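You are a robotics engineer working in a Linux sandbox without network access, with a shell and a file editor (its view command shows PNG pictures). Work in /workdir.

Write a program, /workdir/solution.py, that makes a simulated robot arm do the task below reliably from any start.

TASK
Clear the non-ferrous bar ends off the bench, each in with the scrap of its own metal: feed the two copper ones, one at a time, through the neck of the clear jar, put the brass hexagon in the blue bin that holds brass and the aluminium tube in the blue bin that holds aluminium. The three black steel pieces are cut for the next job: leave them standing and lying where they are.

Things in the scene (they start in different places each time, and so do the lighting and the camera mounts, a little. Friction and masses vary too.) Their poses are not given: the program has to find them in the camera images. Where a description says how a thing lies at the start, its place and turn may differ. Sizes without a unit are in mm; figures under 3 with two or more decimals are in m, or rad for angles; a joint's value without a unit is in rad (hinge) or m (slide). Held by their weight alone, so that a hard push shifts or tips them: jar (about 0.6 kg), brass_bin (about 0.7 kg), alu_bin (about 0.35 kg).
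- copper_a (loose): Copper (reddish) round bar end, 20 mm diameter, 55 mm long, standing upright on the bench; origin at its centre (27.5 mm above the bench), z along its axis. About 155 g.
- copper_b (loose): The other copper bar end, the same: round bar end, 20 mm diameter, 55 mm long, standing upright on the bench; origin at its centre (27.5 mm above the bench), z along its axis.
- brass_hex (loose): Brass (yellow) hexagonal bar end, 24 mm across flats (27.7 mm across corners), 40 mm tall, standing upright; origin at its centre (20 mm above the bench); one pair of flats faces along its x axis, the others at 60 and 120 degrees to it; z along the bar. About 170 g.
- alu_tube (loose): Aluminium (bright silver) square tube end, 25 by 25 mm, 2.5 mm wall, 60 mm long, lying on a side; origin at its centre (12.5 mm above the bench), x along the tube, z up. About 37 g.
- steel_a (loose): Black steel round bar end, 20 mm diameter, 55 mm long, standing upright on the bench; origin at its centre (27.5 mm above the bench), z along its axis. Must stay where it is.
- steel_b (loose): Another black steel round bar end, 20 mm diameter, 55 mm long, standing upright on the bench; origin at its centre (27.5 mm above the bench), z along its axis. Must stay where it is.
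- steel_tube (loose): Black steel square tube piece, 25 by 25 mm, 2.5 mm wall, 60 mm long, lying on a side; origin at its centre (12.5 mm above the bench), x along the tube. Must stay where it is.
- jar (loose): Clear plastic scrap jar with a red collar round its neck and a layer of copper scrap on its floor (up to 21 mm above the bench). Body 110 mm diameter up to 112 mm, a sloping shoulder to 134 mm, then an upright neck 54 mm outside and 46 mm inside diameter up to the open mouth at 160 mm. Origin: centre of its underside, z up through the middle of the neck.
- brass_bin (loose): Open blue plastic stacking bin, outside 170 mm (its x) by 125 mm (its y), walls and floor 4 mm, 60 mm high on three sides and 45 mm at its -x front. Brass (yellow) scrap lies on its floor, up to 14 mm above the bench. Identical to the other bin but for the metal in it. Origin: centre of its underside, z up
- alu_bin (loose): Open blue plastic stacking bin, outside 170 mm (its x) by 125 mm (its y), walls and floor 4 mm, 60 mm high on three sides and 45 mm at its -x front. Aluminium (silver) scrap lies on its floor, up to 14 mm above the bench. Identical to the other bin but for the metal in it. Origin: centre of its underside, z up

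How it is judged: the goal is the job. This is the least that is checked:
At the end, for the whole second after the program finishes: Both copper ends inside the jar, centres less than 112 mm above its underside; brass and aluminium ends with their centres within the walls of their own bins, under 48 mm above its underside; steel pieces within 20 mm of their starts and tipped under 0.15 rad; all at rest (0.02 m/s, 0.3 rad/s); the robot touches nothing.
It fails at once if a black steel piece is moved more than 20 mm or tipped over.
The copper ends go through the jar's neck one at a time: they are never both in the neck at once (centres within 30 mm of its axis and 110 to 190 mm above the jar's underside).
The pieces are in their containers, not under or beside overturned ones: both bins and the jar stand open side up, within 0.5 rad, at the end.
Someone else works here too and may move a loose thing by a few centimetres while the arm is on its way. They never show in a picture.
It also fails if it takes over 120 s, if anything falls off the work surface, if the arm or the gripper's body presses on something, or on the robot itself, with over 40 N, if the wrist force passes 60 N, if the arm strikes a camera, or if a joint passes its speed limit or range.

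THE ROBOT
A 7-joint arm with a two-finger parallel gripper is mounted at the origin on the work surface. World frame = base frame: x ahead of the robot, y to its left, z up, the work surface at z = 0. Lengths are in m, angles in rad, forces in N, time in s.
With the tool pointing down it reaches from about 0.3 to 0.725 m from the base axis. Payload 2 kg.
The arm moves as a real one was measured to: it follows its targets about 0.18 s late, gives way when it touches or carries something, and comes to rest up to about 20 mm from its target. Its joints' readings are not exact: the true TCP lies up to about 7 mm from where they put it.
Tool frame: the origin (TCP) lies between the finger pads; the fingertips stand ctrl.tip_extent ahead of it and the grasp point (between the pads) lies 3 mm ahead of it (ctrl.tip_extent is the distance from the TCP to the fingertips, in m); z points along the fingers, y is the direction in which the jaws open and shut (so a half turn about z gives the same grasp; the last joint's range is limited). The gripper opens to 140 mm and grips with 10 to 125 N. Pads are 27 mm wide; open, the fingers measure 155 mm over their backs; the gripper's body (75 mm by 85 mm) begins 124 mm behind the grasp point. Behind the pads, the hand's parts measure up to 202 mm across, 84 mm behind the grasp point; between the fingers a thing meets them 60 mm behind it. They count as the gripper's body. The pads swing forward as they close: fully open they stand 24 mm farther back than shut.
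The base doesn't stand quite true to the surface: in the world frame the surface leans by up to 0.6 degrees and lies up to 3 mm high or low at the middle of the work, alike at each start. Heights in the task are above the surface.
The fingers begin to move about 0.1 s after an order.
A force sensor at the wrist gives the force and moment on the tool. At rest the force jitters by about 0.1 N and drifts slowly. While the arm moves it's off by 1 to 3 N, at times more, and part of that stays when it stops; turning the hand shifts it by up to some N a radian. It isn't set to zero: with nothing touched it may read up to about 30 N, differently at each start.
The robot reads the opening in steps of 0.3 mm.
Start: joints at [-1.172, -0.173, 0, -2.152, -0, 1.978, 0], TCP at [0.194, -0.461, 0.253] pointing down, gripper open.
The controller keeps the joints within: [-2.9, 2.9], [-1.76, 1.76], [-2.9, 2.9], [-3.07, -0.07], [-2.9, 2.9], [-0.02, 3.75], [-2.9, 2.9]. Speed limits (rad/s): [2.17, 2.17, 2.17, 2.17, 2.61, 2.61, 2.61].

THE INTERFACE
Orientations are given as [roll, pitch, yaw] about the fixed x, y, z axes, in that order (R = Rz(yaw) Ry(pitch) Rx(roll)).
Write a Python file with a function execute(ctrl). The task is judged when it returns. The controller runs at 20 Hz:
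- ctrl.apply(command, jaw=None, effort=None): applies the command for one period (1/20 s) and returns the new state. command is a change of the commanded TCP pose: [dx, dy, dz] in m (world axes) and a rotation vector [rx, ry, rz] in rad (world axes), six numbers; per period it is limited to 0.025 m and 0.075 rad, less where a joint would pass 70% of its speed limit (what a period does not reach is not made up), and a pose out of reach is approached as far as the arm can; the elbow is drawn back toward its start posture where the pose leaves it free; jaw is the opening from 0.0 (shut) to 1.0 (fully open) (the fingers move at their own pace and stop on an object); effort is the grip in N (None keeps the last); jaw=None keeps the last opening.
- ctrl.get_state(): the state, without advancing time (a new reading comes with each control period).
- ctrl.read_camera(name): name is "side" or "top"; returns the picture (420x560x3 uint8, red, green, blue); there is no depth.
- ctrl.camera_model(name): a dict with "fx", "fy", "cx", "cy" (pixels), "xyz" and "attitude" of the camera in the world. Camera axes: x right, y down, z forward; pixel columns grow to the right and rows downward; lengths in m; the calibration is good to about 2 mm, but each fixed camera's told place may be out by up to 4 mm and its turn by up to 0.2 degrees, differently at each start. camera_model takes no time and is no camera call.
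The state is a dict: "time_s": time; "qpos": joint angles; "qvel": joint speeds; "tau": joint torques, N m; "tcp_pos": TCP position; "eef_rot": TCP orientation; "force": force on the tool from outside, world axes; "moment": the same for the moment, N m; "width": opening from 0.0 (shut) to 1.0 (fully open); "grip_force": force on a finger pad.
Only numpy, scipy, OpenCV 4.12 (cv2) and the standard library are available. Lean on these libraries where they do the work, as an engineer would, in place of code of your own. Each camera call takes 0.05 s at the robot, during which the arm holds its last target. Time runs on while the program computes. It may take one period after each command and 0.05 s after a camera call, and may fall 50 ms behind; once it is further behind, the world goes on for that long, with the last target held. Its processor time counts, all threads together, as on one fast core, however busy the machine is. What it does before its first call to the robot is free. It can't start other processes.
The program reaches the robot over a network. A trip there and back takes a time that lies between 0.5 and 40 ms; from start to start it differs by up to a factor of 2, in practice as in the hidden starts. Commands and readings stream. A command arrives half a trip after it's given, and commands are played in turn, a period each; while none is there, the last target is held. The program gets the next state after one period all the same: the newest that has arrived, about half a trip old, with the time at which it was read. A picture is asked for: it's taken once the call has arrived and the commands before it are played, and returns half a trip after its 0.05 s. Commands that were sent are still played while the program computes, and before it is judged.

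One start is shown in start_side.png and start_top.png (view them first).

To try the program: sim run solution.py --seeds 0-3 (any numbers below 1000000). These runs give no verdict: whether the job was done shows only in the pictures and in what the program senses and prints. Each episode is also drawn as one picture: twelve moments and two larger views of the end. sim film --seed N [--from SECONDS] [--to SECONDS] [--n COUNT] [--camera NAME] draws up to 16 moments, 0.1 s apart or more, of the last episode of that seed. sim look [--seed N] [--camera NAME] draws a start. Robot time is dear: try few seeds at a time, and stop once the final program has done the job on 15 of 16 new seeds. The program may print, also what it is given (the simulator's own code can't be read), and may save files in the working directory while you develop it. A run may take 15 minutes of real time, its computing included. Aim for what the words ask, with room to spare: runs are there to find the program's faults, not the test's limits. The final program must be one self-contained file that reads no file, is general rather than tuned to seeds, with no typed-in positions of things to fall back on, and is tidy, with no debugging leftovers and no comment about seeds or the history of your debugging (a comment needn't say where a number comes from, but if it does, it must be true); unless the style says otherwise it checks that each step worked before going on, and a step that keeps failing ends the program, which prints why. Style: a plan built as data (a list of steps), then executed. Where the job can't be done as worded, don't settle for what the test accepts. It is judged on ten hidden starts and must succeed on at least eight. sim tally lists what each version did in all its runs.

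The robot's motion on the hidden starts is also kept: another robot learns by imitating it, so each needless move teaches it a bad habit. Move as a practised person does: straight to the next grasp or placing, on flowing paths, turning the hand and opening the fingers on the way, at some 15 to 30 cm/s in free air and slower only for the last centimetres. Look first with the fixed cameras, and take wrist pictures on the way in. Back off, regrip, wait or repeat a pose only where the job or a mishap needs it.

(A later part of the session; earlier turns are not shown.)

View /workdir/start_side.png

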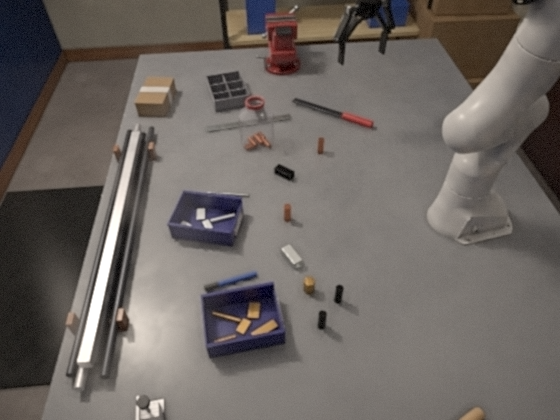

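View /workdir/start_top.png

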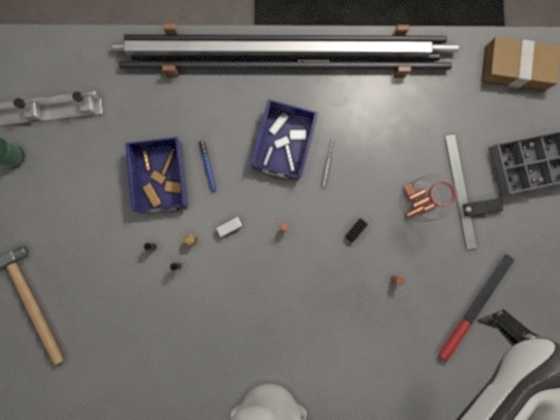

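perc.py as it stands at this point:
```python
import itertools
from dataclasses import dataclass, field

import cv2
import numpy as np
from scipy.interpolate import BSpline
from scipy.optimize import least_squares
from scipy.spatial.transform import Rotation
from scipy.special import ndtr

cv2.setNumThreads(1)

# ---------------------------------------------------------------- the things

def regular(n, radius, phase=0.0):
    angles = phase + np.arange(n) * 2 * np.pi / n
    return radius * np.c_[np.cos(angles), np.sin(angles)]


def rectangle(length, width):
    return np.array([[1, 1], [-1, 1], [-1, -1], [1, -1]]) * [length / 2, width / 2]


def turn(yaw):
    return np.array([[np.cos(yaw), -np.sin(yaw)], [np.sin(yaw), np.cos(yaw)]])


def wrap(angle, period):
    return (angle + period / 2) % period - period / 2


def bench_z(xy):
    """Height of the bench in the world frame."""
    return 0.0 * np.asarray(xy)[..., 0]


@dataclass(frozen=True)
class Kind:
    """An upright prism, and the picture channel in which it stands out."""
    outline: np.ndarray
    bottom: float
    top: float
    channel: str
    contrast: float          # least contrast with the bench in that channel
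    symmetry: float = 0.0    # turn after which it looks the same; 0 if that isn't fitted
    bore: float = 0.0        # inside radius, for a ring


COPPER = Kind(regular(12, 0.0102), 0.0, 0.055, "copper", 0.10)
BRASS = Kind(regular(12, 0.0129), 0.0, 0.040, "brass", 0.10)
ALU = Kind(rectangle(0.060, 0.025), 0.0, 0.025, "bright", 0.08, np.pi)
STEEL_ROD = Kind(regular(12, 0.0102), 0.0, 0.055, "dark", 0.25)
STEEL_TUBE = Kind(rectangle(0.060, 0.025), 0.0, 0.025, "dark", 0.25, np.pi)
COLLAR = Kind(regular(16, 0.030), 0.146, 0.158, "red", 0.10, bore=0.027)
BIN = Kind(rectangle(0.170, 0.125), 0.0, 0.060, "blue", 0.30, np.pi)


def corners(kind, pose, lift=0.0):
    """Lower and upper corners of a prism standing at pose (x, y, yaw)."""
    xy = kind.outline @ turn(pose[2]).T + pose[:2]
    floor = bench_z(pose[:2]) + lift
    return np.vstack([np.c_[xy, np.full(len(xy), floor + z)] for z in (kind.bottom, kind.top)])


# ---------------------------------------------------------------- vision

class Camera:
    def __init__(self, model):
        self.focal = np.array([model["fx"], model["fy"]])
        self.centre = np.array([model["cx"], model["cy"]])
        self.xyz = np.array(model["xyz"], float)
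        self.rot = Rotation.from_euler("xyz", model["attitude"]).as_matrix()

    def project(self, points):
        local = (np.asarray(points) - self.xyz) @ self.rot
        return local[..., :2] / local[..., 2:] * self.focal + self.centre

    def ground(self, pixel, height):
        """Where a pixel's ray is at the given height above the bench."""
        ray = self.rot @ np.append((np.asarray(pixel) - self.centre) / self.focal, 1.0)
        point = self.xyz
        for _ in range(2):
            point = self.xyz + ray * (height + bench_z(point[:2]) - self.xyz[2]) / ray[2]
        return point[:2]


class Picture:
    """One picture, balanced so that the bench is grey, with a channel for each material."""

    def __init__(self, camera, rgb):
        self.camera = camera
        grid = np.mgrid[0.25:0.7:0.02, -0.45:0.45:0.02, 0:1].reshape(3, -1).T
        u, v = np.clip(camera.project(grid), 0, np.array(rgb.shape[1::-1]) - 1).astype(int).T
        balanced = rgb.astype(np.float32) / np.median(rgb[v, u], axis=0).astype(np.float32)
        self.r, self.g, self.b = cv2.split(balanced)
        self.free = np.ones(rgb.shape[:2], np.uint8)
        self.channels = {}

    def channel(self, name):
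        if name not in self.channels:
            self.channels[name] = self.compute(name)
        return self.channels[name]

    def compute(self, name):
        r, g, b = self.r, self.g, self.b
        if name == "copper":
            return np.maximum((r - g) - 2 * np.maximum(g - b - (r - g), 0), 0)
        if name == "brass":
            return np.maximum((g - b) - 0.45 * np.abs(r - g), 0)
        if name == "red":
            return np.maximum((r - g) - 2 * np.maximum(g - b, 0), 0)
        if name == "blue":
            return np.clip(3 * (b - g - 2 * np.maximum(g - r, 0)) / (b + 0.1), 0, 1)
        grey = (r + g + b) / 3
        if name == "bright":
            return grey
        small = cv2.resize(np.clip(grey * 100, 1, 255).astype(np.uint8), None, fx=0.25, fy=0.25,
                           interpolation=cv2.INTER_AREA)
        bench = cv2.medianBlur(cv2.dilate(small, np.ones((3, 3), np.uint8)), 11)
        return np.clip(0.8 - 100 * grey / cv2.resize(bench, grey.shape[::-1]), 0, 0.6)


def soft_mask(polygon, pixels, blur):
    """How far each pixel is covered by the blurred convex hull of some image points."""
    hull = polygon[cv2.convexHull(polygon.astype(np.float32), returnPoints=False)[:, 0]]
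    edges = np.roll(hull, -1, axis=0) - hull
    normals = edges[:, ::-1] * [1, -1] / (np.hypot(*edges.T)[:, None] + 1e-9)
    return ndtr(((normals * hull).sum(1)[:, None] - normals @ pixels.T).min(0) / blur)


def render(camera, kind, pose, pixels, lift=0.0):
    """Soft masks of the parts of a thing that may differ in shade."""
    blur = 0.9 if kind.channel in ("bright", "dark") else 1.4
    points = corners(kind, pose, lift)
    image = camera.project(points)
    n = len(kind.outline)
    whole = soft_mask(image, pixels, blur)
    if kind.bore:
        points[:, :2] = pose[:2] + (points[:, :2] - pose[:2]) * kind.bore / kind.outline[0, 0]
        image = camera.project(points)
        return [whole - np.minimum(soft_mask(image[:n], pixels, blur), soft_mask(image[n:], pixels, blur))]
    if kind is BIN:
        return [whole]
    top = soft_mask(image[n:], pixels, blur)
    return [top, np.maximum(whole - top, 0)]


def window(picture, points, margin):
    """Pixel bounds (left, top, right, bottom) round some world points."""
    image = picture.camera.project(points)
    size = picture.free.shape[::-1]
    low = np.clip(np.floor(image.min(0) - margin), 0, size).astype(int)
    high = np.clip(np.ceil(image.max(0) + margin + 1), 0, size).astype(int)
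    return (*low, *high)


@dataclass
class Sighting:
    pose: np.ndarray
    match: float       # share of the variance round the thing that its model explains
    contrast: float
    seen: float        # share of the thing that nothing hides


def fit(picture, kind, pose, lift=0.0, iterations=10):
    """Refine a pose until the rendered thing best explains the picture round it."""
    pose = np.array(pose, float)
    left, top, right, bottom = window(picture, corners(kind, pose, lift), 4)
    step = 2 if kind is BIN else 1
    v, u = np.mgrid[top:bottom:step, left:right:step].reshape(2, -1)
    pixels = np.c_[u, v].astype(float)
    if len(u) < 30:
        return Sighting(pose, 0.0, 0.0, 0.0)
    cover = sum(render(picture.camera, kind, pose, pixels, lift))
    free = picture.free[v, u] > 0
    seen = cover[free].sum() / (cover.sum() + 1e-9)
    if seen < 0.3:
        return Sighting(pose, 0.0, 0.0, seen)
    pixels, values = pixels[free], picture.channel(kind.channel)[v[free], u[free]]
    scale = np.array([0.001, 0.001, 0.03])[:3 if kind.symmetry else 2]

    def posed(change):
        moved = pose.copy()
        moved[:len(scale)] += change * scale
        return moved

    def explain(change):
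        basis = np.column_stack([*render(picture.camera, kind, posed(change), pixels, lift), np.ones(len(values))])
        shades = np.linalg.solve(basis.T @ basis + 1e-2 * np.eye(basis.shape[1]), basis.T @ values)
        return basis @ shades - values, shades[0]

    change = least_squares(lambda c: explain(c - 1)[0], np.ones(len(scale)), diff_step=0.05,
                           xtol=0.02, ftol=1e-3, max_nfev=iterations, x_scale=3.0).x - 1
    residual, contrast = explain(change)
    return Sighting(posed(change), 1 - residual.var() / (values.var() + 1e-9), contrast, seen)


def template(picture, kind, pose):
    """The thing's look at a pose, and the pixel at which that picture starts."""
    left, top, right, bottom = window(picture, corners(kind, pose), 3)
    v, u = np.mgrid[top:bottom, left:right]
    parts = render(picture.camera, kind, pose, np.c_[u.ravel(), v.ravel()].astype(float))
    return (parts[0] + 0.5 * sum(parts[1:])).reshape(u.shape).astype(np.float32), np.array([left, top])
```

```bash
cd /workdir; rm det.py; python3 - <<'E'
s=open('perc.py').read()
a=s.index("        grey = (r + g + b) / 3\n"); b=s.index("def soft_mask")
s=s[:a]+'''        if name == "bright":
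            return np.clip(self.channel("shade") - 1, -0.08, 0.4)
        if name == "dark":
            return np.clip(0.7 - self.channel("shade"), 0, 0.5)
        # "shade": brightness as a share of that of the bench nearby
        grey = (r + g + b) / 3
        bench = np.where((self.channel("blue") > 0.2) | (grey < 0.45), 1, grey)[::4, ::4]
        bench = cv2.medianBlur(np.clip(100 * bench, 1, 255).astype(np.uint8), 11)
        return 100 * grey / cv2.resize(bench.astype(np.float32), grey.shape[::-1])

    def hide(self, points, grow=1):
        """Leave out the pixels behind the convex hull of some world points."""
        hull = cv2.convexHull(np.round(self.camera.project(points)).astype(np.int32))
        cv2.fillConvexPoly(self.free, hull, 0)
        cv2.polylines(self.free, [hull], True, 0, 2 * grow)


'''+s[b:]
s=s[:s.index("def template")]+'''def in_work_area(xy):
    return 0.29 < np.hypot(*xy) < 0.76 and abs(np.arctan2(xy[1], xy[0])) < 1.05


def search(picture, kind, centre, extent, yaws, count):
    """Rough poses of the best matches within centre +- extent, best first."""
    cell = 0.007 if kind is BIN else 0.003
    height = bench_z(centre) + kind.top

    def straightened(half):
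        i, j = np.mgrid[-half[0]:half[0] + 1, -half[1]:half[1] + 1]
        grid = np.stack([centre[0] + i * cell, centre[1] + j * cell, np.full(i.shape, height)], -1)
        return picture.camera.project(grid).astype(np.float32)

    reach = np.hypot(*kind.outline[0]) + 0.012
    steps = np.ceil(np.asarray(extent) / cell).astype(int)
    half = np.full(2, int(reach / cell) + 1)
    area = cv2.remap(picture.channel(kind.channel) * picture.free, straightened(steps + half), None, cv2.INTER_LINEAR)
    patch = straightened(half)
    scores = []
    for yaw in yaws:
        parts = render(picture.camera, kind, np.append(centre, yaw), patch.reshape(-1, 2))
        look = (parts[0] + 0.5 * sum(parts[1:])).reshape(patch.shape[:2]).astype(np.float32)
        contrast = cv2.matchTemplate(area, look, cv2.TM_CCOEFF) / (look.var() * look.size)
        scores.append(cv2.matchTemplate(area, look, cv2.TM_CCOEFF_NORMED) * (contrast > 0.6 * kind.contrast))
    best, which = np.max(scores, 0), np.argmax(scores, 0)
    poses = []
    while len(poses) < count and best.max() > 0.35:
        i, j = np.unravel_index(best.argmax(), best.shape)
        cv2.circle(best, (int(j), int(i)), int(reach / cell), 0.0, -1)
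        xy = centre + (np.array([i, j]) - steps) * cell
        if in_work_area(xy):
            poses.append(np.append(xy, yaws[which[i, j]]))
    return poses


def find_all(picture, kind, count):
    """The likeliest places of things of a kind anywhere in the work area."""
    yaws = np.arange(0, kind.symmetry, 0.26) if kind.symmetry else [0.0]
    poses = search(picture, kind, np.array([0.48, 0.0]), (0.3, 0.56), yaws, count + 2)
    found = [fit(picture, kind, pose) for pose in poses]
    return sorted((s for s in found if s.contrast > kind.contrast), key=lambda s: -s.match)
'''
open('perc.py','w').write(s)
E
cat > t1.py <<'E'
import pickle,time,sys
from perc import *
np.set_printoptions(precision=3,suppress=True,linewidth=200)
SCRAP=Kind(regular(12,0.055),0,0.021,'',0)
K={'bin':(BIN,2),'jar':(COLLAR,1),'cu':(COPPER,2),'br':(BRASS,1),'al':(ALU,1),'st':(STEEL_TUBE,1),'sr':(STEEL_ROD,2)}
D={k:[] for k in K}
for s in range(20):
    d=pickle.load(open('data/s%d.pkl'%s,'rb'))
    t=time.process_time()
    P=Picture(Camera(d['top_m']),d['top'][0]);S=Picture(Camera(d['side_m']),d['side'][0])
    print('seed',s)
    for k,(kind,n) in K.items():
        f=find_all(P,kind,n); line=k
        for x in f[:n]:
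            y=fit(S,kind,x.pose)
            line+=' | %s m%.2f c%.2f  side d%s m%.2f c%.2f'%(x.pose,x.match,x.contrast,np.round((y.pose-x.pose)[:2]*1e3,1),y.match,y.contrast)
            D[k].append([s,*x.pose,x.match,x.contrast,*(y.pose-x.pose)[:2]*1e3,y.match,y.contrast,f[n].match if len(f)>n else 0])
        for x in f[:n]:
            if kind is BIN: P.hide(corners(BIN,x.pose))
            if kind is COLLAR: P.hide(corners(SCRAP,x.pose),0+1)
            if kind is STEEL_TUBE: P.hide(corners(kind,x.pose))
        if len(f)>n: line+='  NEXT %s %.2f c%.2f'%(f[n].pose,f[n].match,f[n].contrast)
        if s<3: print(line)
    print(time.process_time()-t)
for k,v in D.items():
    print(k);print(np.array(v))
E
OMP_NUM_THREADS=1 OPENBLAS_NUM_THREADS=1 python3 t1.py
```

```text
seed 0
bin | [ 0.506 -0.253  3.066] m0.46 c0.67  side d[-6.6  2.5] m0.87 c0.92 | [0.706 0.015 0.049] m0.25 c0.52  side d[-9.3 -2.1] m0.74 c0.87
jar | [0.578 0.377 0.   ] m0.84 c0.34  side d[-7.3 -5.8] m0.89 c0.42
cu | [0.522 0.002 0.   ] m0.99 c0.34  side d[-5.6 -1.4] m0.97 c0.31 | [0.429 0.035 0.   ] m0.99 c0.35  side d[-5.5 -1.5] m0.97 c0.31  NEXT [0.601 0.442 0.   ] 0.49 c0.21
br | [ 0.498 -0.357  0.   ] m0.98 c0.27  side d[-5.3 -6.5] m0.91 c0.10
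al | [ 0.455 -0.07   0.788] m0.93 c0.44  side d[-4.4  0.8] m0.82 c0.23  NEXT [ 0.437 -0.506  0.145] 0.69 c0.23
st | [0.413 0.329 1.331] m0.90 c0.38  side d[-6.4  1.4] m0.90 c0.46
sr | [ 0.375 -0.157  0.   ] m0.86 c0.39  side d[-5.2 -2.8] m0.82 c0.32 | [0.445 0.196 0.   ] m0.82 c0.38  side d[-4.6  1.1] m0.82 c0.38  NEXT [0.663 0.162 0.   ] 0.74 c0.26
0.23953461000000004
seed 1
bin | [0.565 0.361 0.067] m0.58 c0.75  side d[  0.8 -13.5] m0.65 c0.77 | [ 0.68  -0.017  3.111] m0.31 c0.57  side d[ -0.2 -10.1] m0.77 c0.89
jar | [ 0.617 -0.308  0.   ] m0.84 c0.39  side d[  0.7 -13.7] m0.89 c0.47
cu | [ 0.53 -0.03  0.  ] m0.99 c0.35  side d[ 2.  -9.4] m0.97 c0.27 | [0.424 0.393 0.   ] m0.98 c0.35  side d[ 3.2 -6.6] m0.98 c0.39  NEXT [ 0.643 -0.366  0.   ] 0.56 c0.22
br | [ 0.419 -0.126  0.   ] m0.98 c0.21  side d[ 1.8 -6.2] m0.94 c0.18
al | [ 0.435 -0.321  2.187] m0.91 c0.44  side d[ 1.6 -4.9] m0.64 c0.18
st | [0.453 0.102 2.339] m0.96 c0.45  side d[ 2.9 -5.6] m0.93 c0.47
sr | [ 0.492 -0.093  0.   ] m0.84 c0.36  side d[  2.9 -10.9] m0.79 c0.29 | [0.416 0.241 0.   ] m0.83 c0.39  side d[ 3.1 -3.8] m0.80 c0.40  NEXT [0.657 0.168 0.   ] 0.76 c0.25
0.2226794099999999
seed 2
bin | [0.501 0.43  0.005] m0.40 c0.52  side d[ 1.1 -1.2] m0.52 c0.80 | [0.656 0.004 3.097] m0.35 c0.60  side d[-1.7  2.5] m0.71 c0.85
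jar | [ 0.509 -0.355  0.   ] m0.85 c0.32  side d[1.  1.3] m0.89 c0.44
cu | [0.496 0.239 0.   ] m0.99 c0.44  side d[1.  1.9] m0.97 c0.32 | [ 0.404 -0.188  0.   ] m0.99 c0.29  side d[2.1 1. ] m0.97 c0.18  NEXT [ 0.517 -0.418  0.   ] 0.40 c0.20
br | [ 0.477 -0.005  0.   ] m0.98 c0.27  side d[2.4 4.7] m0.94 c0.23
al | [ 0.396 -0.355  0.994] m0.91 c0.40  side d[-14.7  -0. ] m0.22 c-0.04  NEXT [0.466 0.305 0.011] 0.44 c0.10
st | [0.399 0.192 0.679] m0.93 c0.45  side d[3.1 7.9] m0.92 c0.49
sr | [ 0.48  -0.224  0.   ] m0.89 c0.43  side d[ 3.4 -0.4] m0.80 c0.27 | [0.409 0.289 0.   ] m0.74 c0.34  side d[2.6 6.6] m0.79 c0.41
0.22119157000000012
seed 3
0.21855138000000007
seed 4
0.20570486
seed 5
0.22437613999999995
seed 6
0.21730475999999999
seed 7
0.20283636000000005
seed 8
0.207611
seed 9
0.21579097999999997
seed 10
0.20825682000000034
seed 11
0.21181967999999962
seed 12
0.1846077799999999
seed 13
0.20362495999999997
seed 14
0.21381249999999996
seed 15
0.19495008900000022
seed 16
0.20899137000000012
seed 17
0.21258549999999943
seed 18
0.2225232100000003
seed 19
0.20064320000000002
bin
[[  0.      0.506  -0.253   3.066   0.458   0.666  -6.616   2.454   0.867   0.923   0.   ]
 [  0.      0.706   0.015   0.049   0.251   0.525  -9.312  -2.125   0.74    0.875   0.   ]
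 [  1.      0.565   0.361   0.067   0.585   0.754   0.794 -13.474   0.65    0.765   0.   ]
 [  1.      0.68   -0.017   3.111   0.308   0.571  -0.219 -10.08    0.771   0.895   0.   ]
 [  2.      0.501   0.43    0.005   0.396   0.519   1.14   -1.165   0.517   0.8     0.   ]
 [  2.      0.656   0.004   3.097   0.347   0.598  -1.72    2.514   0.71    0.853   0.   ]
 [  3.      0.563  -0.31    0.225   0.559   0.705  -3.651  -1.704   0.838   0.911   0.   ]
 [  3.      0.701   0.031   3.102   0.458   0.665  -1.723  -2.951   0.783   0.896   0.   ]
 [  4.      0.601   0.356   3.048   0.614   0.749  -1.602  -4.719   0.47    0.604   0.   ]
 [  4.      0.685   0.05    0.129   0.323   0.587   0.254  -0.803   0.678   0.736   0.   ]
 [  5.      0.689  -0.012   2.958   0.623   0.724   0.662  -3.306   0.807   0.891   0.   ]
 [  5.      0.585  -0.266   2.898   0.565   0.704   1.855  -0.22    0.889   0.932   0.   ]
 [  6.      0.696   0.018   2.832   0.656   0.714   0.855  -5.463   0.81    0.87    0.   ]
 [  6.      0.532   0.355   0.276   0.621   0.741   2.317  -5.538   0.589   0.67    0.   ]
 [  7.      0.62   -0.312   0.017   0.54    0.763   0.763  -0.258   0.925   0.919   0.   ]
 [  7.      0.61    0.035   0.233   0.471   0.625   2.464  -2.925   0.722   0.794   0.   ]
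 [  8.      0.573   0.279   3.055   0.577   0.749  -4.374 -11.194   0.564   0.659   0.   ]
 [  8.      0.533  -0.306   0.311   0.555   0.689  -3.034  -7.527   0.734   0.612   0.   ]
 [  9.      0.632  -0.336   0.293   0.698   0.778  -4.477   8.381   0.921   0.903   0.   ]
 [  9.      0.665   0.298   3.056   0.424   0.68   -7.677  -1.949   0.582   0.735   0.   ]
 [ 10.      0.48   -0.359   3.087   0.508   0.648  -1.3     4.593   0.841   0.851   0.   ]
 [ 10.      0.709   0.051   0.189   0.464   0.616  -4.614   2.526   0.722   0.763   0.   ]
 [ 11.      0.558   0.353   2.951   0.603   0.73    5.871  -7.605   0.494   0.584   0.   ]
 [ 11.      0.539  -0.345   3.124   0.551   0.758   5.382  -5.136   0.859   0.693   0.   ]
 [ 12.      0.506  -0.268   2.916   0.619   0.69    3.193  -3.592   0.704   0.765   0.   ]
 [ 12.      0.531   0.297   2.884   0.498   0.6    -0.122  -5.158   0.496   0.61    0.   ]
 [ 13.      0.537   0.261   0.316   0.41    0.403  -6.671  -6.089   0.646   0.761   0.   ]
 [ 13.      0.647  -0.022   3.128   0.371   0.568  -7.257  -3.929   0.811   0.905   0.   ]
 [ 14.      0.577   0.37    0.221   0.651   0.701   3.539 -11.042   0.663   0.753   0.   ]
 [ 14.      0.51   -0.347   0.167   0.517   0.66    3.878  -5.843   0.772   0.835   0.   ]
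 [ 15.      0.711  -0.034   0.103   0.367   0.505  -7.126  -4.435   0.657   0.751   0.   ]
 [ 15.      0.516   0.272   3.115   0.361   0.51   -2.514  -6.203   0.375   0.612   0.   ]
 [ 16.      0.607   0.285   0.087   0.562   0.731   2.838  -7.25    0.584   0.666   0.   ]
 [ 16.      0.716   0.007   0.078   0.279   0.527   2.384  -6.332   0.625   0.762   0.   ]
 [ 17.      0.597   0.389   2.886   0.703   0.692   3.209 -14.082   0.704   0.803   0.   ]
 [ 17.      0.593  -0.289   0.087   0.387   0.624   3.66   -9.882   0.859   0.897   0.   ]
 [ 18.      0.612   0.316   0.155   0.583   0.729  -3.025  -3.837   0.568   0.697   0.   ]
 [ 18.      0.526  -0.295   3.065   0.539   0.744  -2.461   3.553   0.881   0.931   0.   ]
 [ 19.      0.587   0.405   0.004   0.553   0.707   1.905 -10.345   0.524   0.688   0.   ]
 [ 19.      0.656  -0.015   0.26    0.492   0.635   1.594  -9.387   0.634   0.722   0.   ]]
jar
[[  0.      0.578   0.377   0.      0.839   0.336  -7.27   -5.763   0.885   0.421   0.   ]
 [  1.      0.617  -0.308   0.      0.839   0.393   0.7   -13.657   0.889   0.467   0.   ]
 [  2.      0.509  -0.355   0.      0.847   0.318   0.963   1.273   0.886   0.441   0.   ]
 [  3.      0.611   0.284   0.      0.72    0.263  -1.182  -4.529   0.917   0.421   0.   ]
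 [  4.      0.509  -0.344   0.      0.833   0.328   3.502  -1.587   0.853   0.336   0.   ]
 [  5.      0.552   0.446   0.      0.894   0.322  -1.589  -5.845   0.916   0.415   0.   ]
 [  6.      0.627  -0.348   0.      0.798   0.209  -1.443  -8.038   0.878   0.292   0.   ]
 [  7.      0.627   0.256   0.      0.89    0.356   2.359  -5.117   0.929   0.437   0.   ]
 [  8.      0.585  -0.036   0.      0.693   0.265  -3.252 -11.216   0.917   0.252   0.   ]
 [  9.      0.596   0.043   0.      0.857   0.257  -4.87    0.563   0.888   0.353   0.   ]
 [ 10.      0.549   0.354   0.      0.833   0.298  -3.795  -0.259   0.887   0.242   0.   ]
 [ 11.      0.703  -0.092   0.      0.662   0.233   6.36  -10.193   0.894   0.209   0.   ]
 [ 12.      0.652  -0.042   0.      0.598   0.235   1.456  -7.636   0.895   0.191   0.   ]
 [ 13.      0.501  -0.347   0.      0.76    0.36   -4.579  -8.523   0.905   0.495   0.   ]
 [ 14.      0.704   0.006   0.      0.79    0.379   2.019 -12.643   0.927   0.316   0.   ]
 [ 15.      0.63   -0.276   0.      0.738   0.201  -5.312  -7.189   0.898   0.246   0.   ]
 [ 16.      0.623  -0.362   0.      0.825   0.312   4.768 -12.982   0.909   0.263   0.   ]
 [ 17.      0.675   0.039   0.      0.833   0.352   4.319 -14.802   0.919   0.505   0.   ]
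 [ 18.      0.683   0.06    0.      0.728   0.293  -1.413  -3.088   0.898   0.322   0.   ]
 [ 19.      0.623  -0.268   0.      0.703   0.276   1.101 -16.501   0.911   0.172   0.   ]]
cu
[[  0.      0.522   0.002   0.      0.988   0.341  -5.618  -1.389   0.969   0.31    0.489]
 [  0.      0.429   0.035   0.      0.986   0.354  -5.496  -1.467   0.969   0.312   0.489]
 [  1.      0.53   -0.03    0.      0.987   0.348   2.044  -9.356   0.972   0.266   0.562]
 [  1.      0.424   0.393   0.      0.982   0.353   3.234  -6.612   0.98    0.392   0.562]
 [  2.      0.496   0.239   0.      0.989   0.437   1.024   1.903   0.972   0.318   0.402]
 [  2.      0.404  -0.188   0.      0.986   0.294   2.118   0.971   0.967   0.178   0.402]
 [  3.      0.454   0.09    0.      0.989   0.375  -1.627  -1.527   0.97    0.292   0.527]
 [  3.      0.503   0.221   0.      0.987   0.443  -1.535  -0.768   0.969   0.335   0.527]
 [  4.      0.526  -0.189   0.      0.984   0.391   3.939   0.341   0.967   0.249   0.481]
 [  4.      0.451  -0.178   0.      0.984   0.386   3.858  -0.157   0.971   0.211   0.481]
 [  5.      0.575   0.231   0.      0.986   0.309   1.036  -1.59    0.97    0.291   0.832]
 [  5.      0.434  -0.316   0.      0.984   0.329   2.567  -5.853   0.968   0.157   0.832]
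 [  6.      0.526   0.083   0.      0.987   0.294   1.578   0.006   0.974   0.316   0.59 ]
 [  6.      0.502  -0.044   0.      0.985   0.267   0.76   -0.722   0.973   0.257   0.59 ]
 [  7.      0.425   0.242   0.      0.989   0.309   2.621   1.76    0.973   0.29    0.439]
 [  7.      0.487   0.328   0.      0.986   0.313   2.454   1.958   0.976   0.308   0.439]
 [  8.      0.559   0.074   0.      0.99    0.316  -3.639  -6.496   0.969   0.293   0.   ]
 [  8.      0.398   0.204   0.      0.99    0.328  -4.331  -5.058   0.958   0.518   0.   ]
 [  9.      0.502  -0.096   0.      0.986   0.297  -2.579   4.158   0.966   0.242   0.723]
 [  9.      0.428   0.047   0.      0.985   0.296  -3.022   3.624   0.967   0.305   0.723]
 [ 10.      0.378   0.291   0.      0.988   0.362  -2.198   4.291   0.977   0.351   0.472]
 [ 10.      0.467  -0.105   0.      0.987   0.333  -1.941   4.565   0.958   0.221   0.472]
 [ 11.      0.475  -0.174   0.      0.987   0.375   6.571  -5.771   0.957   0.241   0.494]
 [ 11.      0.326  -0.319   0.      0.985   0.414   6.163  -8.778   0.969   0.173   0.494]
 [ 12.      0.378   0.242   0.      0.989   0.348  -0.609  -2.062   0.975   0.43    0.558]
 [ 12.      0.544  -0.103   0.      0.986   0.375   1.98  -12.594   0.85    0.272   0.558]
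 [ 13.      0.483  -0.123   0.      0.987   0.336  -5.019  -6.404   0.974   0.259   0.457]
 [ 13.      0.366   0.239   0.      0.985   0.551  -5.101  -4.126   0.977   0.459   0.457]
 [ 14.      0.481   0.118   0.      0.988   0.324   3.837  -5.638   0.97    0.311   0.46 ]
 [ 14.      0.541   0.195   0.      0.986   0.348   3.804  -5.919   0.972   0.364   0.46 ]
 [ 15.      0.45    0.134   0.      0.986   0.346  -2.447  -1.284   0.972   0.366   0.648]
 [ 15.      0.384  -0.361   0.      0.982   0.41   -4.35   -4.435   0.972   0.187   0.648]
 [ 16.      0.407  -0.155   0.      0.986   0.419   5.444  -4.516   0.946   0.445   0.   ]
 [ 16.      0.487  -0.367   0.      0.98    0.516   6.345  -7.017   0.948   0.366   0.   ]
 [ 17.      0.466   0.207   0.      0.989   0.316   4.516  -8.474   0.971   0.323   0.559]
 [ 17.      0.471  -0.393   0.      0.982   0.239   4.569 -19.661   0.978   0.101   0.559]
 [ 18.      0.426   0.279   0.      0.987   0.318  -0.492   4.537   0.975   0.347   0.526]
 [ 18.      0.521   0.099   0.      0.987   0.309  -0.794   2.36    0.975   0.301   0.526]
 [ 19.      0.453  -0.024   0.      0.986   0.305   1.582 -11.398   0.91    0.324   0.491]
 [ 19.      0.395   0.416   0.      0.981   0.279   2.054  -3.835   0.982   0.37    0.491]]
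br
[[ 0.     0.498 -0.357  0.     0.98   0.274 -5.269 -6.457  0.912  0.101  0.   ]
 [ 1.     0.419 -0.126  0.     0.981  0.214  1.777 -6.186  0.938  0.176  0.   ]
 [ 2.     0.477 -0.005  0.     0.982  0.271  2.436  4.7    0.945  0.23   0.   ]
 [ 3.     0.406 -0.391  0.     0.981  0.22  -2.358 -9.505  0.957  0.112  0.   ]
 [ 4.     0.384  0.261  0.     0.986  0.236  1.928  3.779  0.975  0.251  0.   ]
 [ 5.     0.434  0.128  0.     0.982  0.278  1.226 -0.899  0.969  0.315  0.619]
 [ 6.     0.38  -0.209  0.     0.984  0.266 -0.581  2.281  0.927  0.202  0.644]
 [ 7.     0.347 -0.384  0.     0.984  0.311  2.894 -0.935  0.941  0.177  0.   ]
 [ 8.     0.434 -0.199  0.     0.982  0.283 -3.882 -5.179  0.951  0.208  0.   ]
 [ 9.     0.45   0.265  0.     0.985  0.308 -3.489  3.406  0.975  0.255  0.   ]
 [10.     0.566  0.065  0.     0.985  0.253 -1.705  5.633  0.959  0.182  0.   ]
 [11.     0.39   0.263  0.     0.985  0.214  7.076 -0.646  0.977  0.221  0.579]
 [12.     0.428 -0.033  0.     0.973  0.246  1.316 -1.9    0.965  0.382  0.   ]
 [13.     0.481 -0.215  0.     0.985  0.248 -5.357 -5.878  0.957  0.183  0.   ]
 [14.     0.474 -0.216  0.     0.986  0.321  3.231 -5.963  0.961  0.229  0.   ]
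 [15.     0.574 -0.008  0.     0.985  0.257 -2.759 -1.489  0.969  0.303  0.616]
 [16.     0.436  0.238  0.     0.986  0.26   4.209 -2.064  0.976  0.38   0.536]
 [17.     0.476  0.053  0.     0.981  0.24   4.849 -8.027  0.951  0.233  0.   ]
 [18.     0.452 -0.11   0.     0.982  0.25  -1.044  4.747  0.954  0.21   0.393]
 [19.     0.539  0.08   0.     0.982  0.236  2.425 -6.674  0.968  0.437  0.   ]]
al
[[  0.      0.455  -0.07    0.788   0.926   0.444  -4.403   0.837   0.818   0.226   0.692]
 [  1.      0.435  -0.321   2.187   0.906   0.444   1.553  -4.938   0.64    0.183   0.   ]
 [  2.      0.396  -0.355   0.994   0.912   0.403 -14.691  -0.002   0.224  -0.04    0.44 ]
 [  3.      0.405  -0.137   1.531   0.937   0.418  -0.788  -0.101   0.318   0.083   0.419]
 [  4.      0.447   0.175   1.27    0.955   0.455   2.284   3.578   0.938   0.469   0.   ]
 [  5.      0.534  -0.069   2.208   0.917   0.431   0.717  -0.965   0.767   0.249   0.698]
 [  6.      0.465   0.199   2.013   0.821   0.328   4.843   4.563   0.867   0.41    0.575]
 [  7.      0.482  -0.18    2.58    0.87    0.316   6.058   1.267   0.799   0.365   0.59 ]
 [  8.      0.429   0.026   0.766   0.864   0.352  -0.775  -2.495   0.929   0.457   0.711]
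 [  9.      0.475   0.172   0.836   0.919   0.424  -2.537   2.728   0.908   0.41    0.788]
 [ 10.      0.511  -0.005   1.085   0.932   0.448  -0.224   5.65    0.838   0.241   0.716]
 [ 11.      0.455   0.198   1.051   0.779   0.295   6.848   0.115   0.856   0.333   0.564]
 [ 12.      0.412  -0.122   1.844   0.936   0.457   1.416  -1.526   0.701   0.442   0.704]
 [ 13.      0.448   0.007   1.615   0.955   0.447  -5.108  -4.094   0.751   0.302   0.751]
 [ 14.      0.383  -0.222   0.104   0.958   0.465   4.153  -4.867   0.728   0.188   0.643]
 [ 15.      0.329  -0.269   2.896   0.947   0.445  -1.945   2.543   0.615   0.143   0.747]
 [ 16.      0.417   0.03    2.029   0.882   0.332   5.305  -2.034   0.804   0.438   0.724]
 [ 17.      0.443  -0.064   0.784   0.896   0.381   4.326  -9.592   0.822   0.187   0.   ]
 [ 18.      0.432   0.376   2.691   0.847   0.271  -1.59    5.545   0.93    0.421   0.536]
 [ 19.      0.518  -0.085   2.005   0.932   0.453   3.059  -7.653   0.864   0.437   0.763]]
st
[[ 0.     0.413  0.329  1.331  0.902  0.377 -6.384  1.408  0.905  0.456  0.   ]
 [ 1.     0.453  0.102  2.339  0.961  0.454  2.906 -5.581  0.935  0.474  0.   ]
 [ 2.     0.399  0.192  0.679  0.929  0.445  3.09   7.947  0.921  0.489  0.   ]
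 [ 3.     0.425 -0.236  0.827  0.976  0.486 -0.604 -3.22   0.87   0.468  0.   ]
 [ 4.     0.483 -0.017  1.385  0.961  0.453  3.971  1.587  0.894  0.361  0.   ]
 [ 5.     0.434 -0.234  1.113  0.968  0.486  2.91   3.547  0.724  0.484  0.685]
 [ 6.     0.447  0.085  1.078  0.955  0.314  2.757  4.526  0.905  0.467  0.   ]
 [ 7.     0.476  0.157  1.205  0.942  0.455  4.     2.683  0.908  0.391  0.   ]
 [ 8.     0.336 -0.328  2.735  0.947  0.412 -3.402 -6.144  0.752  0.292  0.   ]
 [ 9.     0.419 -0.157  0.409  0.947  0.462 -2.451  5.947  0.874  0.314  0.   ]
 [10.     0.329 -0.376  0.121  0.957  0.446 -0.553  4.286  0.874  0.301  0.   ]
 [11.     0.436 -0.034  0.894  0.96   0.461  7.166 -1.956  0.883  0.274  0.   ]
 [12.     0.336 -0.32   0.793  0.864  0.366  2.866 -6.602  0.916  0.333  0.   ]
 [13.     0.386  0.162  0.256  0.898  0.273 -4.751  0.03   0.913  0.467  0.   ]
 [14.     0.365  0.229  1.4    0.938  0.479  4.678 -1.326  0.917  0.472  0.599]
 [15.     0.4    0.369  0.155  0.929  0.328 -0.352  0.766  0.901  0.434  0.   ]
 [16.     0.362  0.339  0.127  0.967  0.486  3.525 -0.324  0.923  0.378  0.   ]
 [17.     0.416 -0.171  2.102  0.943  0.349  3.392 -9.838  0.906  0.475  0.   ]
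 [18.     0.537 -0.072  0.39   0.974  0.479  0.732  2.629  0.92   0.482  0.   ]
 [19.     0.412  0.205  1.137  0.955  0.358  3.137 -3.614  0.923  0.266  0.   ]]
sr
[[  0.      0.375  -0.157   0.      0.859   0.388  -5.174  -2.802   0.825   0.32    0.737]
 [  0.      0.445   0.196   0.      0.816   0.375  -4.594   1.066   0.821   0.385   0.737]
 [  1.      0.492  -0.093   0.      0.845   0.361   2.921 -10.908   0.794   0.29    0.763]
 [  1.      0.416   0.241   0.      0.828   0.391   3.084  -3.801   0.803   0.399   0.763]
 [  2.      0.48   -0.224   0.      0.894   0.43    3.365  -0.445   0.801   0.267   0.   ]
 [  2.      0.409   0.289   0.      0.737   0.339   2.562   6.617   0.788   0.41    0.   ]
 [  3.      0.522   0.081   0.      0.808   0.362   0.564  -0.304   0.83    0.383   0.   ]
 [  3.      0.35    0.321   0.      0.779   0.39   -0.781   4.865   0.838   0.441   0.   ]
 [  4.      0.386   0.356   0.      0.836   0.416   1.879   4.793   0.807   0.285   0.741]
 [  4.      0.401  -0.348   0.      0.815   0.403   4.763  -5.414   0.732   0.155   0.741]
 [  5.      0.446  -0.133   0.      0.865   0.411   2.257  -9.133   0.601   0.249   0.   ]
 [  5.      0.383   0.272   0.      0.794   0.322   0.586   1.881   0.846   0.411   0.   ]
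 [  6.      0.408   0.249   0.      0.844   0.312   2.179   5.821   0.814   0.394   0.   ]
 [  6.      0.36   -0.313   0.      0.822   0.266  -0.957  -5.639   0.781   0.209   0.   ]
 [  7.      0.39   -0.159   0.      0.909   0.424   3.962  -4.638   0.764   0.194   0.   ]
 [  7.      0.442  -0.025   0.      0.839   0.403   4.351  -2.258   0.797   0.234   0.   ]
 [  8.      0.369   0.152   0.      0.923   0.428  -4.211  -4.505   0.82    0.131   0.   ]
 [  8.      0.356  -0.233   0.      0.831   0.369  -4.877 -16.315   0.511   0.221   0.   ]
 [  9.      0.388  -0.326   0.      0.827   0.402  -1.574  -1.355   0.776   0.095   0.   ]
 [  9.      0.665   0.162   0.      0.691   0.251   3.571  15.838   0.187  -0.013   0.   ]
 [ 10.      0.515  -0.132   0.      0.872   0.335  -0.255  -0.025   0.726   0.111   0.   ]
 [ 10.      0.386   0.205   0.      0.803   0.266  -2.493   6.919   0.797   0.238   0.   ]
 [ 11.      0.48    0.119   0.      0.838   0.382   8.288  -1.324   0.759   0.247   0.   ]
 [ 11.      0.406  -0.305   0.      0.811   0.39    7.37   -7.78    0.761   0.219   0.   ]
 [ 12.      0.503   0.107   0.      0.906   0.408   2.299  -3.618   0.85    0.197   0.   ]
 [ 12.      0.36    0.322   0.      0.83    0.408  -0.745   0.985   0.866   0.437   0.   ]
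 [ 13.      0.413  -0.283   0.      0.835   0.312  -4.702  -7.884   0.781   0.278   0.   ]
 [ 14.      0.34    0.316   0.      0.891   0.447   4.988  -0.641   0.836   0.44    0.41 ]
 [ 14.      0.354  -0.319   0.      0.809   0.408   3.517 -10.363   0.798   0.256   0.41 ]
 [ 15.      0.381   0.223   0.      0.89    0.29   -0.667   3.276   0.852   0.423   0.   ]
 [ 16.      0.476   0.114   0.      0.874   0.403   5.962  -3.424   0.8     0.067   0.   ]
 [ 16.      0.452  -0.099   0.      0.863   0.393   6.579  -8.033   0.775   0.078   0.   ]
 [ 17.      0.51   -0.138   0.      0.849   0.315   6.377 -12.437   0.839   0.375   0.   ]
 [ 18.      0.443  -0.02    0.      0.878   0.411   0.935   4.289   0.82    0.419   0.   ]
 [ 18.      0.381  -0.345   0.      0.837   0.418  -1.119  -1.597   0.777   0.251   0.   ]
 [ 19.      0.448   0.106   0.      0.858   0.3     3.113  -6.511   0.831   0.207   0.   ]
 [ 19.      0.405  -0.317   0.      0.766   0.32    1.242 -14.383   0.827   0.172   0.   ]]
```

```bash
cd /workdir; cat > t2.py <<'E'
import pickle
from perc import *
rows=[]
for s in (9,13,15,17):
    d=pickle.load(open('data/s%d.pkl'%s,'rb'))
    P=Picture(Camera(d['top_m']),d['top'][0])
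    c=(slice(90,300),slice(90,470))
    rows.append(np.hstack([d['top'][0][c][...,::-1]]+[cv2.cvtColor(np.clip(x[c],0,255).astype(np.uint8),8) for x in (P.channel('blue')*255,P.channel('dark')*500)]))
cv2.imwrite('f.png',cv2.resize(np.vstack(rows),None,fx=1.6,fy=1.6))
np.set_printoptions(precision=3,suppress=True,linewidth=200)
pics=[]
for s in range(20):
    d=pickle.load(open('data/s%d.pkl'%s,'rb'))
    P=Picture(Camera(d['top_m']),d['top'][0]);S=Picture(Camera(d['side_m']),d['side'][0])
    pics.append((P,S,find_all(P,COLLAR,1)[0].pose))
for ro,ri in ((.028,.027),(.029,.027),(.030,.028),(.029,.028),(.031,.027),(.031,.029)):
  for z0,z1 in ((.146,.158),(.15,.16),(.144,.16),(.152,.16)):
    k=Kind(regular(16,ro),z0,z1,'red',.1,bore=ri)
    a=[(fit(P,k,p),fit(S,k,p)) for P,S,p in pics]
    print(ro,ri,z0,z1,np.mean([[x.match,y.match,*(y.pose-x.pose)[:2]*1e3] for x,y in a],0))
E
OMP_NUM_THREADS=1 python3 t2.py
```

View /workdir/f.png

```text
0.028 0.027 0.146 0.158 [ 0.78   0.892 -0.387 -7.217]
0.028 0.027 0.15 0.16 [ 0.778  0.874 -0.023 -4.09 ]
0.028 0.027 0.144 0.16 [ 0.789  0.925 -0.376 -7.169]
0.028 0.027 0.152 0.16 [ 0.775  0.854  0.113 -3.065]
0.029 0.027 0.146 0.158 [ 0.795  0.904 -0.369 -7.304]
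0.029 0.027 0.15 0.16 [ 0.789  0.882 -0.005 -4.188]
0.029 0.027 0.144 0.16 [ 0.807  0.933 -0.366 -7.263]
0.029 0.027 0.152 0.16 [ 0.782  0.86   0.12  -3.16 ]
0.03 0.028 0.146 0.158 [ 0.744  0.875 -0.348 -7.451]
0.03 0.028 0.15 0.16 [ 0.731  0.848  0.012 -4.331]
0.03 0.028 0.144 0.16 [ 0.756  0.906 -0.347 -7.434]
0.03 0.028 0.152 0.16 [ 0.722  0.823  0.136 -3.31 ]
0.029 0.028 0.146 0.158 [ 0.757  0.882 -0.358 -7.363]
0.029 0.028 0.15 0.16 [ 0.751  0.859  0.005 -4.252]
0.029 0.028 0.144 0.16 [ 0.767  0.916 -0.36  -7.328]
0.029 0.028 0.152 0.16 [ 0.747  0.837  0.143 -3.211]
0.031 0.027 0.146 0.158 [ 0.76   0.882 -0.359 -7.491]
0.031 0.027 0.15 0.16 [ 0.745  0.856  0.01  -4.376]
0.031 0.027 0.144 0.16 [ 0.775  0.908 -0.348 -7.445]
0.031 0.027 0.152 0.16 [ 0.733  0.828  0.128 -3.355]
0.031 0.029 0.146 0.158 [ 0.645  0.814 -0.333 -7.63 ]
0.031 0.029 0.15 0.16 [ 0.629  0.783  0.03  -4.492]
0.031 0.029 0.144 0.16 [ 0.659  0.849 -0.316 -7.597]
0.031 0.029 0.152 0.16 [ 0.618  0.755  0.154 -3.474]
```

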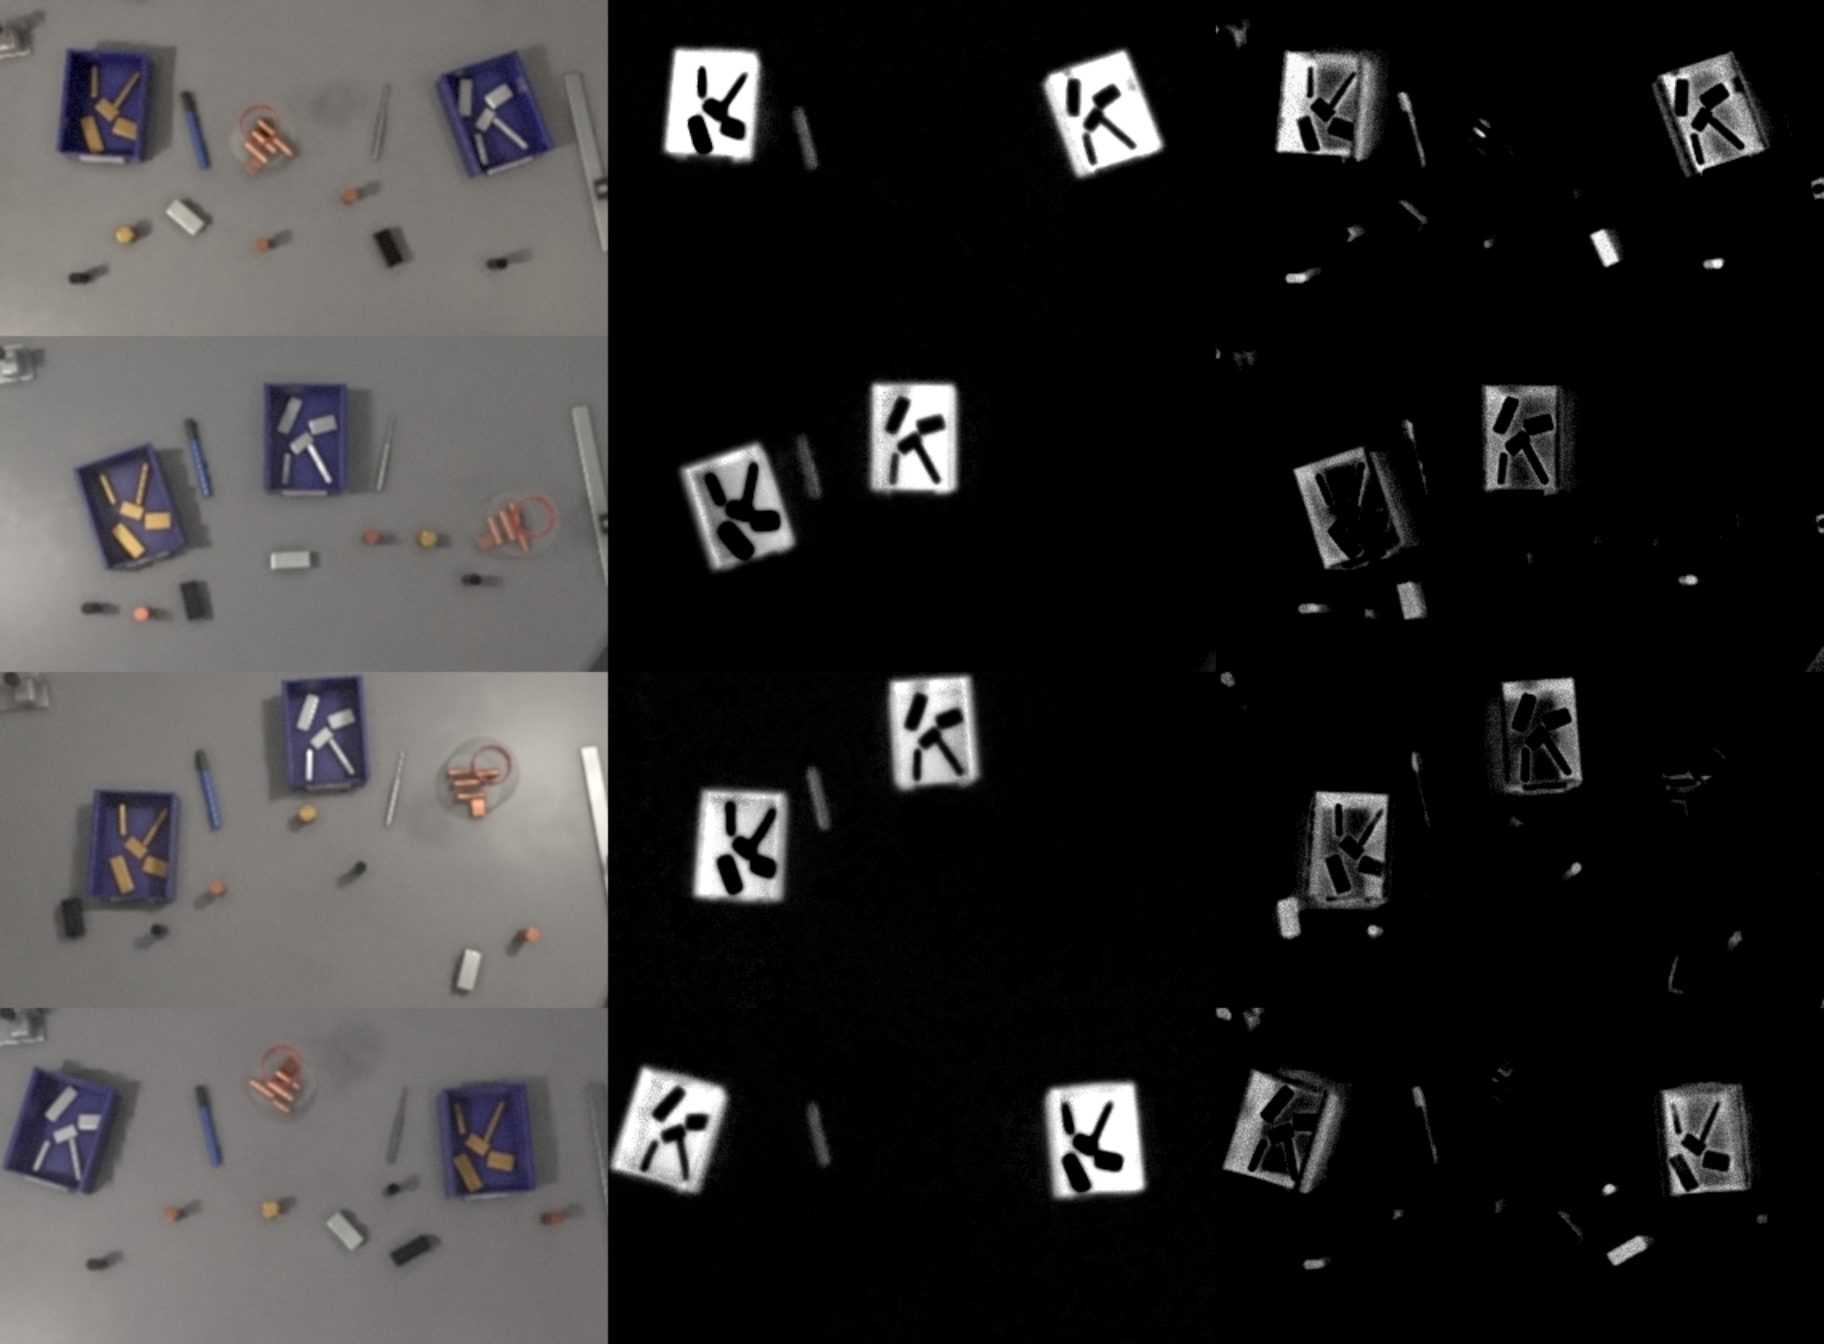

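```bash
cd /workdir; python3 - <<'E'
s=open('perc.py').read()
s=s.replace('''            return np.clip(3 * (b - g - 2 * np.maximum(g - r, 0)) / (b + 0.1), 0, 1)
''','''            blue = np.clip(5 * (b - g - 2 * np.maximum(g - r, 0)) / (b + 0.1) - 0.5, 0, 1)
            return cv2.morphologyEx(blue, cv2.MORPH_CLOSE, np.ones((17, 17), np.uint8))
''').replace('"dark", 0.25','"dark", 0.12').replace('regular(16, 0.030), 0.146, 0.158','regular(16, 0.029), 0.144, 0.160')
open('perc.py','w').write(s)
E
cat perc.py > arm1.py; cat >> arm1.py <<'E'
import pickle,time
def execute(ctrl):
    log=[];pics=[]
    cams={n:ctrl.camera_model(n) for n in('top','side')}
    im=ctrl.read_camera('top'); P=Picture(Camera(cams['top']),im)
    def freespot(p):
        best=None
        for dx,dy in itertools.product(np.arange(-.06,.061,.015),repeat=2):
            q=np.array(p)+[dx,dy]
            if np.hypot(*q)>0.70 or np.hypot(*q)<.31: continue
            u,v=P.camera.project(np.append(q,0.0)).astype(int)
            c=(slice(v-21,v+22),slice(u-21,u+22))
            bad=max(np.abs(cv2.blur(P.channel('shade')[c],(3,3))-1).max(),2*np.abs(cv2.blur((P.r-P.b)[c],(3,3))).max())
            if bad<0.16 and (best is None or np.hypot(dx,dy)<best[0]): best=(np.hypot(dx,dy),q)
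        return None if best is None else best[1]
    spots=[freespot(p) for p in[(.3,-.25),(.64,-.2),(.68,.2),(.33,.0),(.3,.4)]]
    spots=[s for s in spots if s is not None]; print(spots)
    st=ctrl.get_state(); cmd=np.array([0.194,-0.461,0.253]); S={'st':st,'cmd':cmd,'yaw':st['eef_rot'][2]}
    def step(d,dyaw=0,jaw=None):
        S['st']=ctrl.apply([*d,0,0,dyaw],jaw=jaw); S['cmd']=S['cmd']+d; S['yaw']+=dyaw
        log.append((S['cmd'].copy(),S['yaw'],S['st'],jaw))
    def snap():
        for n in('top','side'):
            a=ctrl.get_state(); im=ctrl.read_camera(n); pics.append((n,im,a,ctrl.get_state()))
    def move(p,yaw,v=.25,jaw=None):
        d=np.array(p)-S['cmd']; dy=yaw-S['yaw']; n=int(max(np.linalg.norm(d)/v*1.5,abs(dy)/1.0*1.5,.5)*20)
        t=np.linspace(0,1,n+1); s=3*t**2-2*t**3
        for k in np.diff(s): step(d*k,dy*k,jaw)
    def wait(n,jaw=None):
        for _ in range(n): step(np.zeros(3),0,jaw)
    for i,s in enumerate(spots):
        yaw=np.pi/2*(-1 if s[1]<0 else 1)*0.9 if i%2==0 else 0
        move([*s,.25],yaw,jaw=.36); wait(12); snap()
        move([*s,.06],yaw,jaw=.36); wait(12); snap(); wait(14,0.0)
        f0=S['st']['force'][2]
        for k in range(120):
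            step(np.array([0,0,-.001]))
            if S['st']['force'][2]-f0>6: break
        print(S['st']['tcp_pos'],S['cmd'],S['st']['force'][2]-f0); snap()
        move([*s,.25],yaw)
    pickle.dump((cams,log,pics,im),open('data/arm_%d.pkl'%time.time_ns(),'wb'))
E
sim run arm1.py --seeds 0-2; ls data/arm*
```

```text
seed 0: ran (37.98 s)
  peaks (forces smoothed over 0.04 s; joint_speed as a share of its limit): {'wrist_N': 13.54, 'joint_speed': 0.52}
  printed:
    [array([ 0.3 , -0.25]), array([0.65 , 0.245]), array([0.33, 0.  ]), array([0.3, 0.4])]
    [ 0.29877147 -0.24520287  0.02589007] [ 0.3   -0.25   0.021] 13.146171568072145
    [0.64735421 0.241747   0.02918756] [0.65  0.245 0.018] 6.32475716856929
    [0.32727631 0.00179071 0.02538997] [3.3000000e-01 5.5009374e-33 2.0000000e-02] 16.929275674504424
    [0.29824319 0.39650046 0.02476939] [0.3   0.4   0.017] 6.220557984706557
seed 1: ran (27.17 s)
  peaks (forces smoothed over 0.04 s; joint_speed as a share of its limit): {'wrist_N': 13.28, 'joint_speed': 0.36}
  printed:
    [array([ 0.3 , -0.25]), array([0.33, 0.  ]), array([0.3, 0.4])]
    [ 0.29878941 -0.24520351  0.02590144] [ 0.3   -0.25   0.021] 13.219685600491498
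    [ 0.32723838 -0.00064716  0.02562995] [3.30000000e-01 2.40741243e-34 2.00000000e-02] 15.673123509773433
    [0.29737515 0.39794101 0.02458702] [0.3  0.4  0.02] 10.951793277873241
seed 2: ran (45.5 s)
  peaks (forces smoothed over 0.04 s; joint_speed as a share of its limit): {'wrist_N': 13.28, 'joint_speed': 0.4}; upsets: ['copper_a was moved 19 mm at 2.7 s']
  printed:
    [array([ 0.3 , -0.25]), array([ 0.61, -0.23]), array([0.65 , 0.245]), array([0.33, 0.  ]), array([0.3, 0.4])]
    [ 0.29876969 -0.24520283  0.0258912 ] [ 0.3   -0.25   0.021] 12.596936994929678
    [ 0.60728035 -0.22636296  0.02964368] [ 0.61  -0.23   0.026] 11.12596091670899
    [0.64719095 0.24217939 0.02904601] [0.65  0.245 0.018] 6.041440070242076
    [0.32723118 0.00275948 0.02561843] [3.30000000e-01 2.16667119e-34 2.00000000e-02] 15.034649831407231
    [0.2972706  0.39800957 0.02458464] [0.3  0.4  0.02] 11.179910839944727
seed 0 drawn, picture: /workdir/pics/film_26_0.png
seed 1 drawn, picture: /workdir/pics/film_26_1.png
seed 2 drawn, picture: /workdir/pics/film_26_2.png
3 run
data/arm_1799217322967646519.pkl
data/arm_1799217330011646049.pkl
data/arm_1799217336734650278.pkl
```

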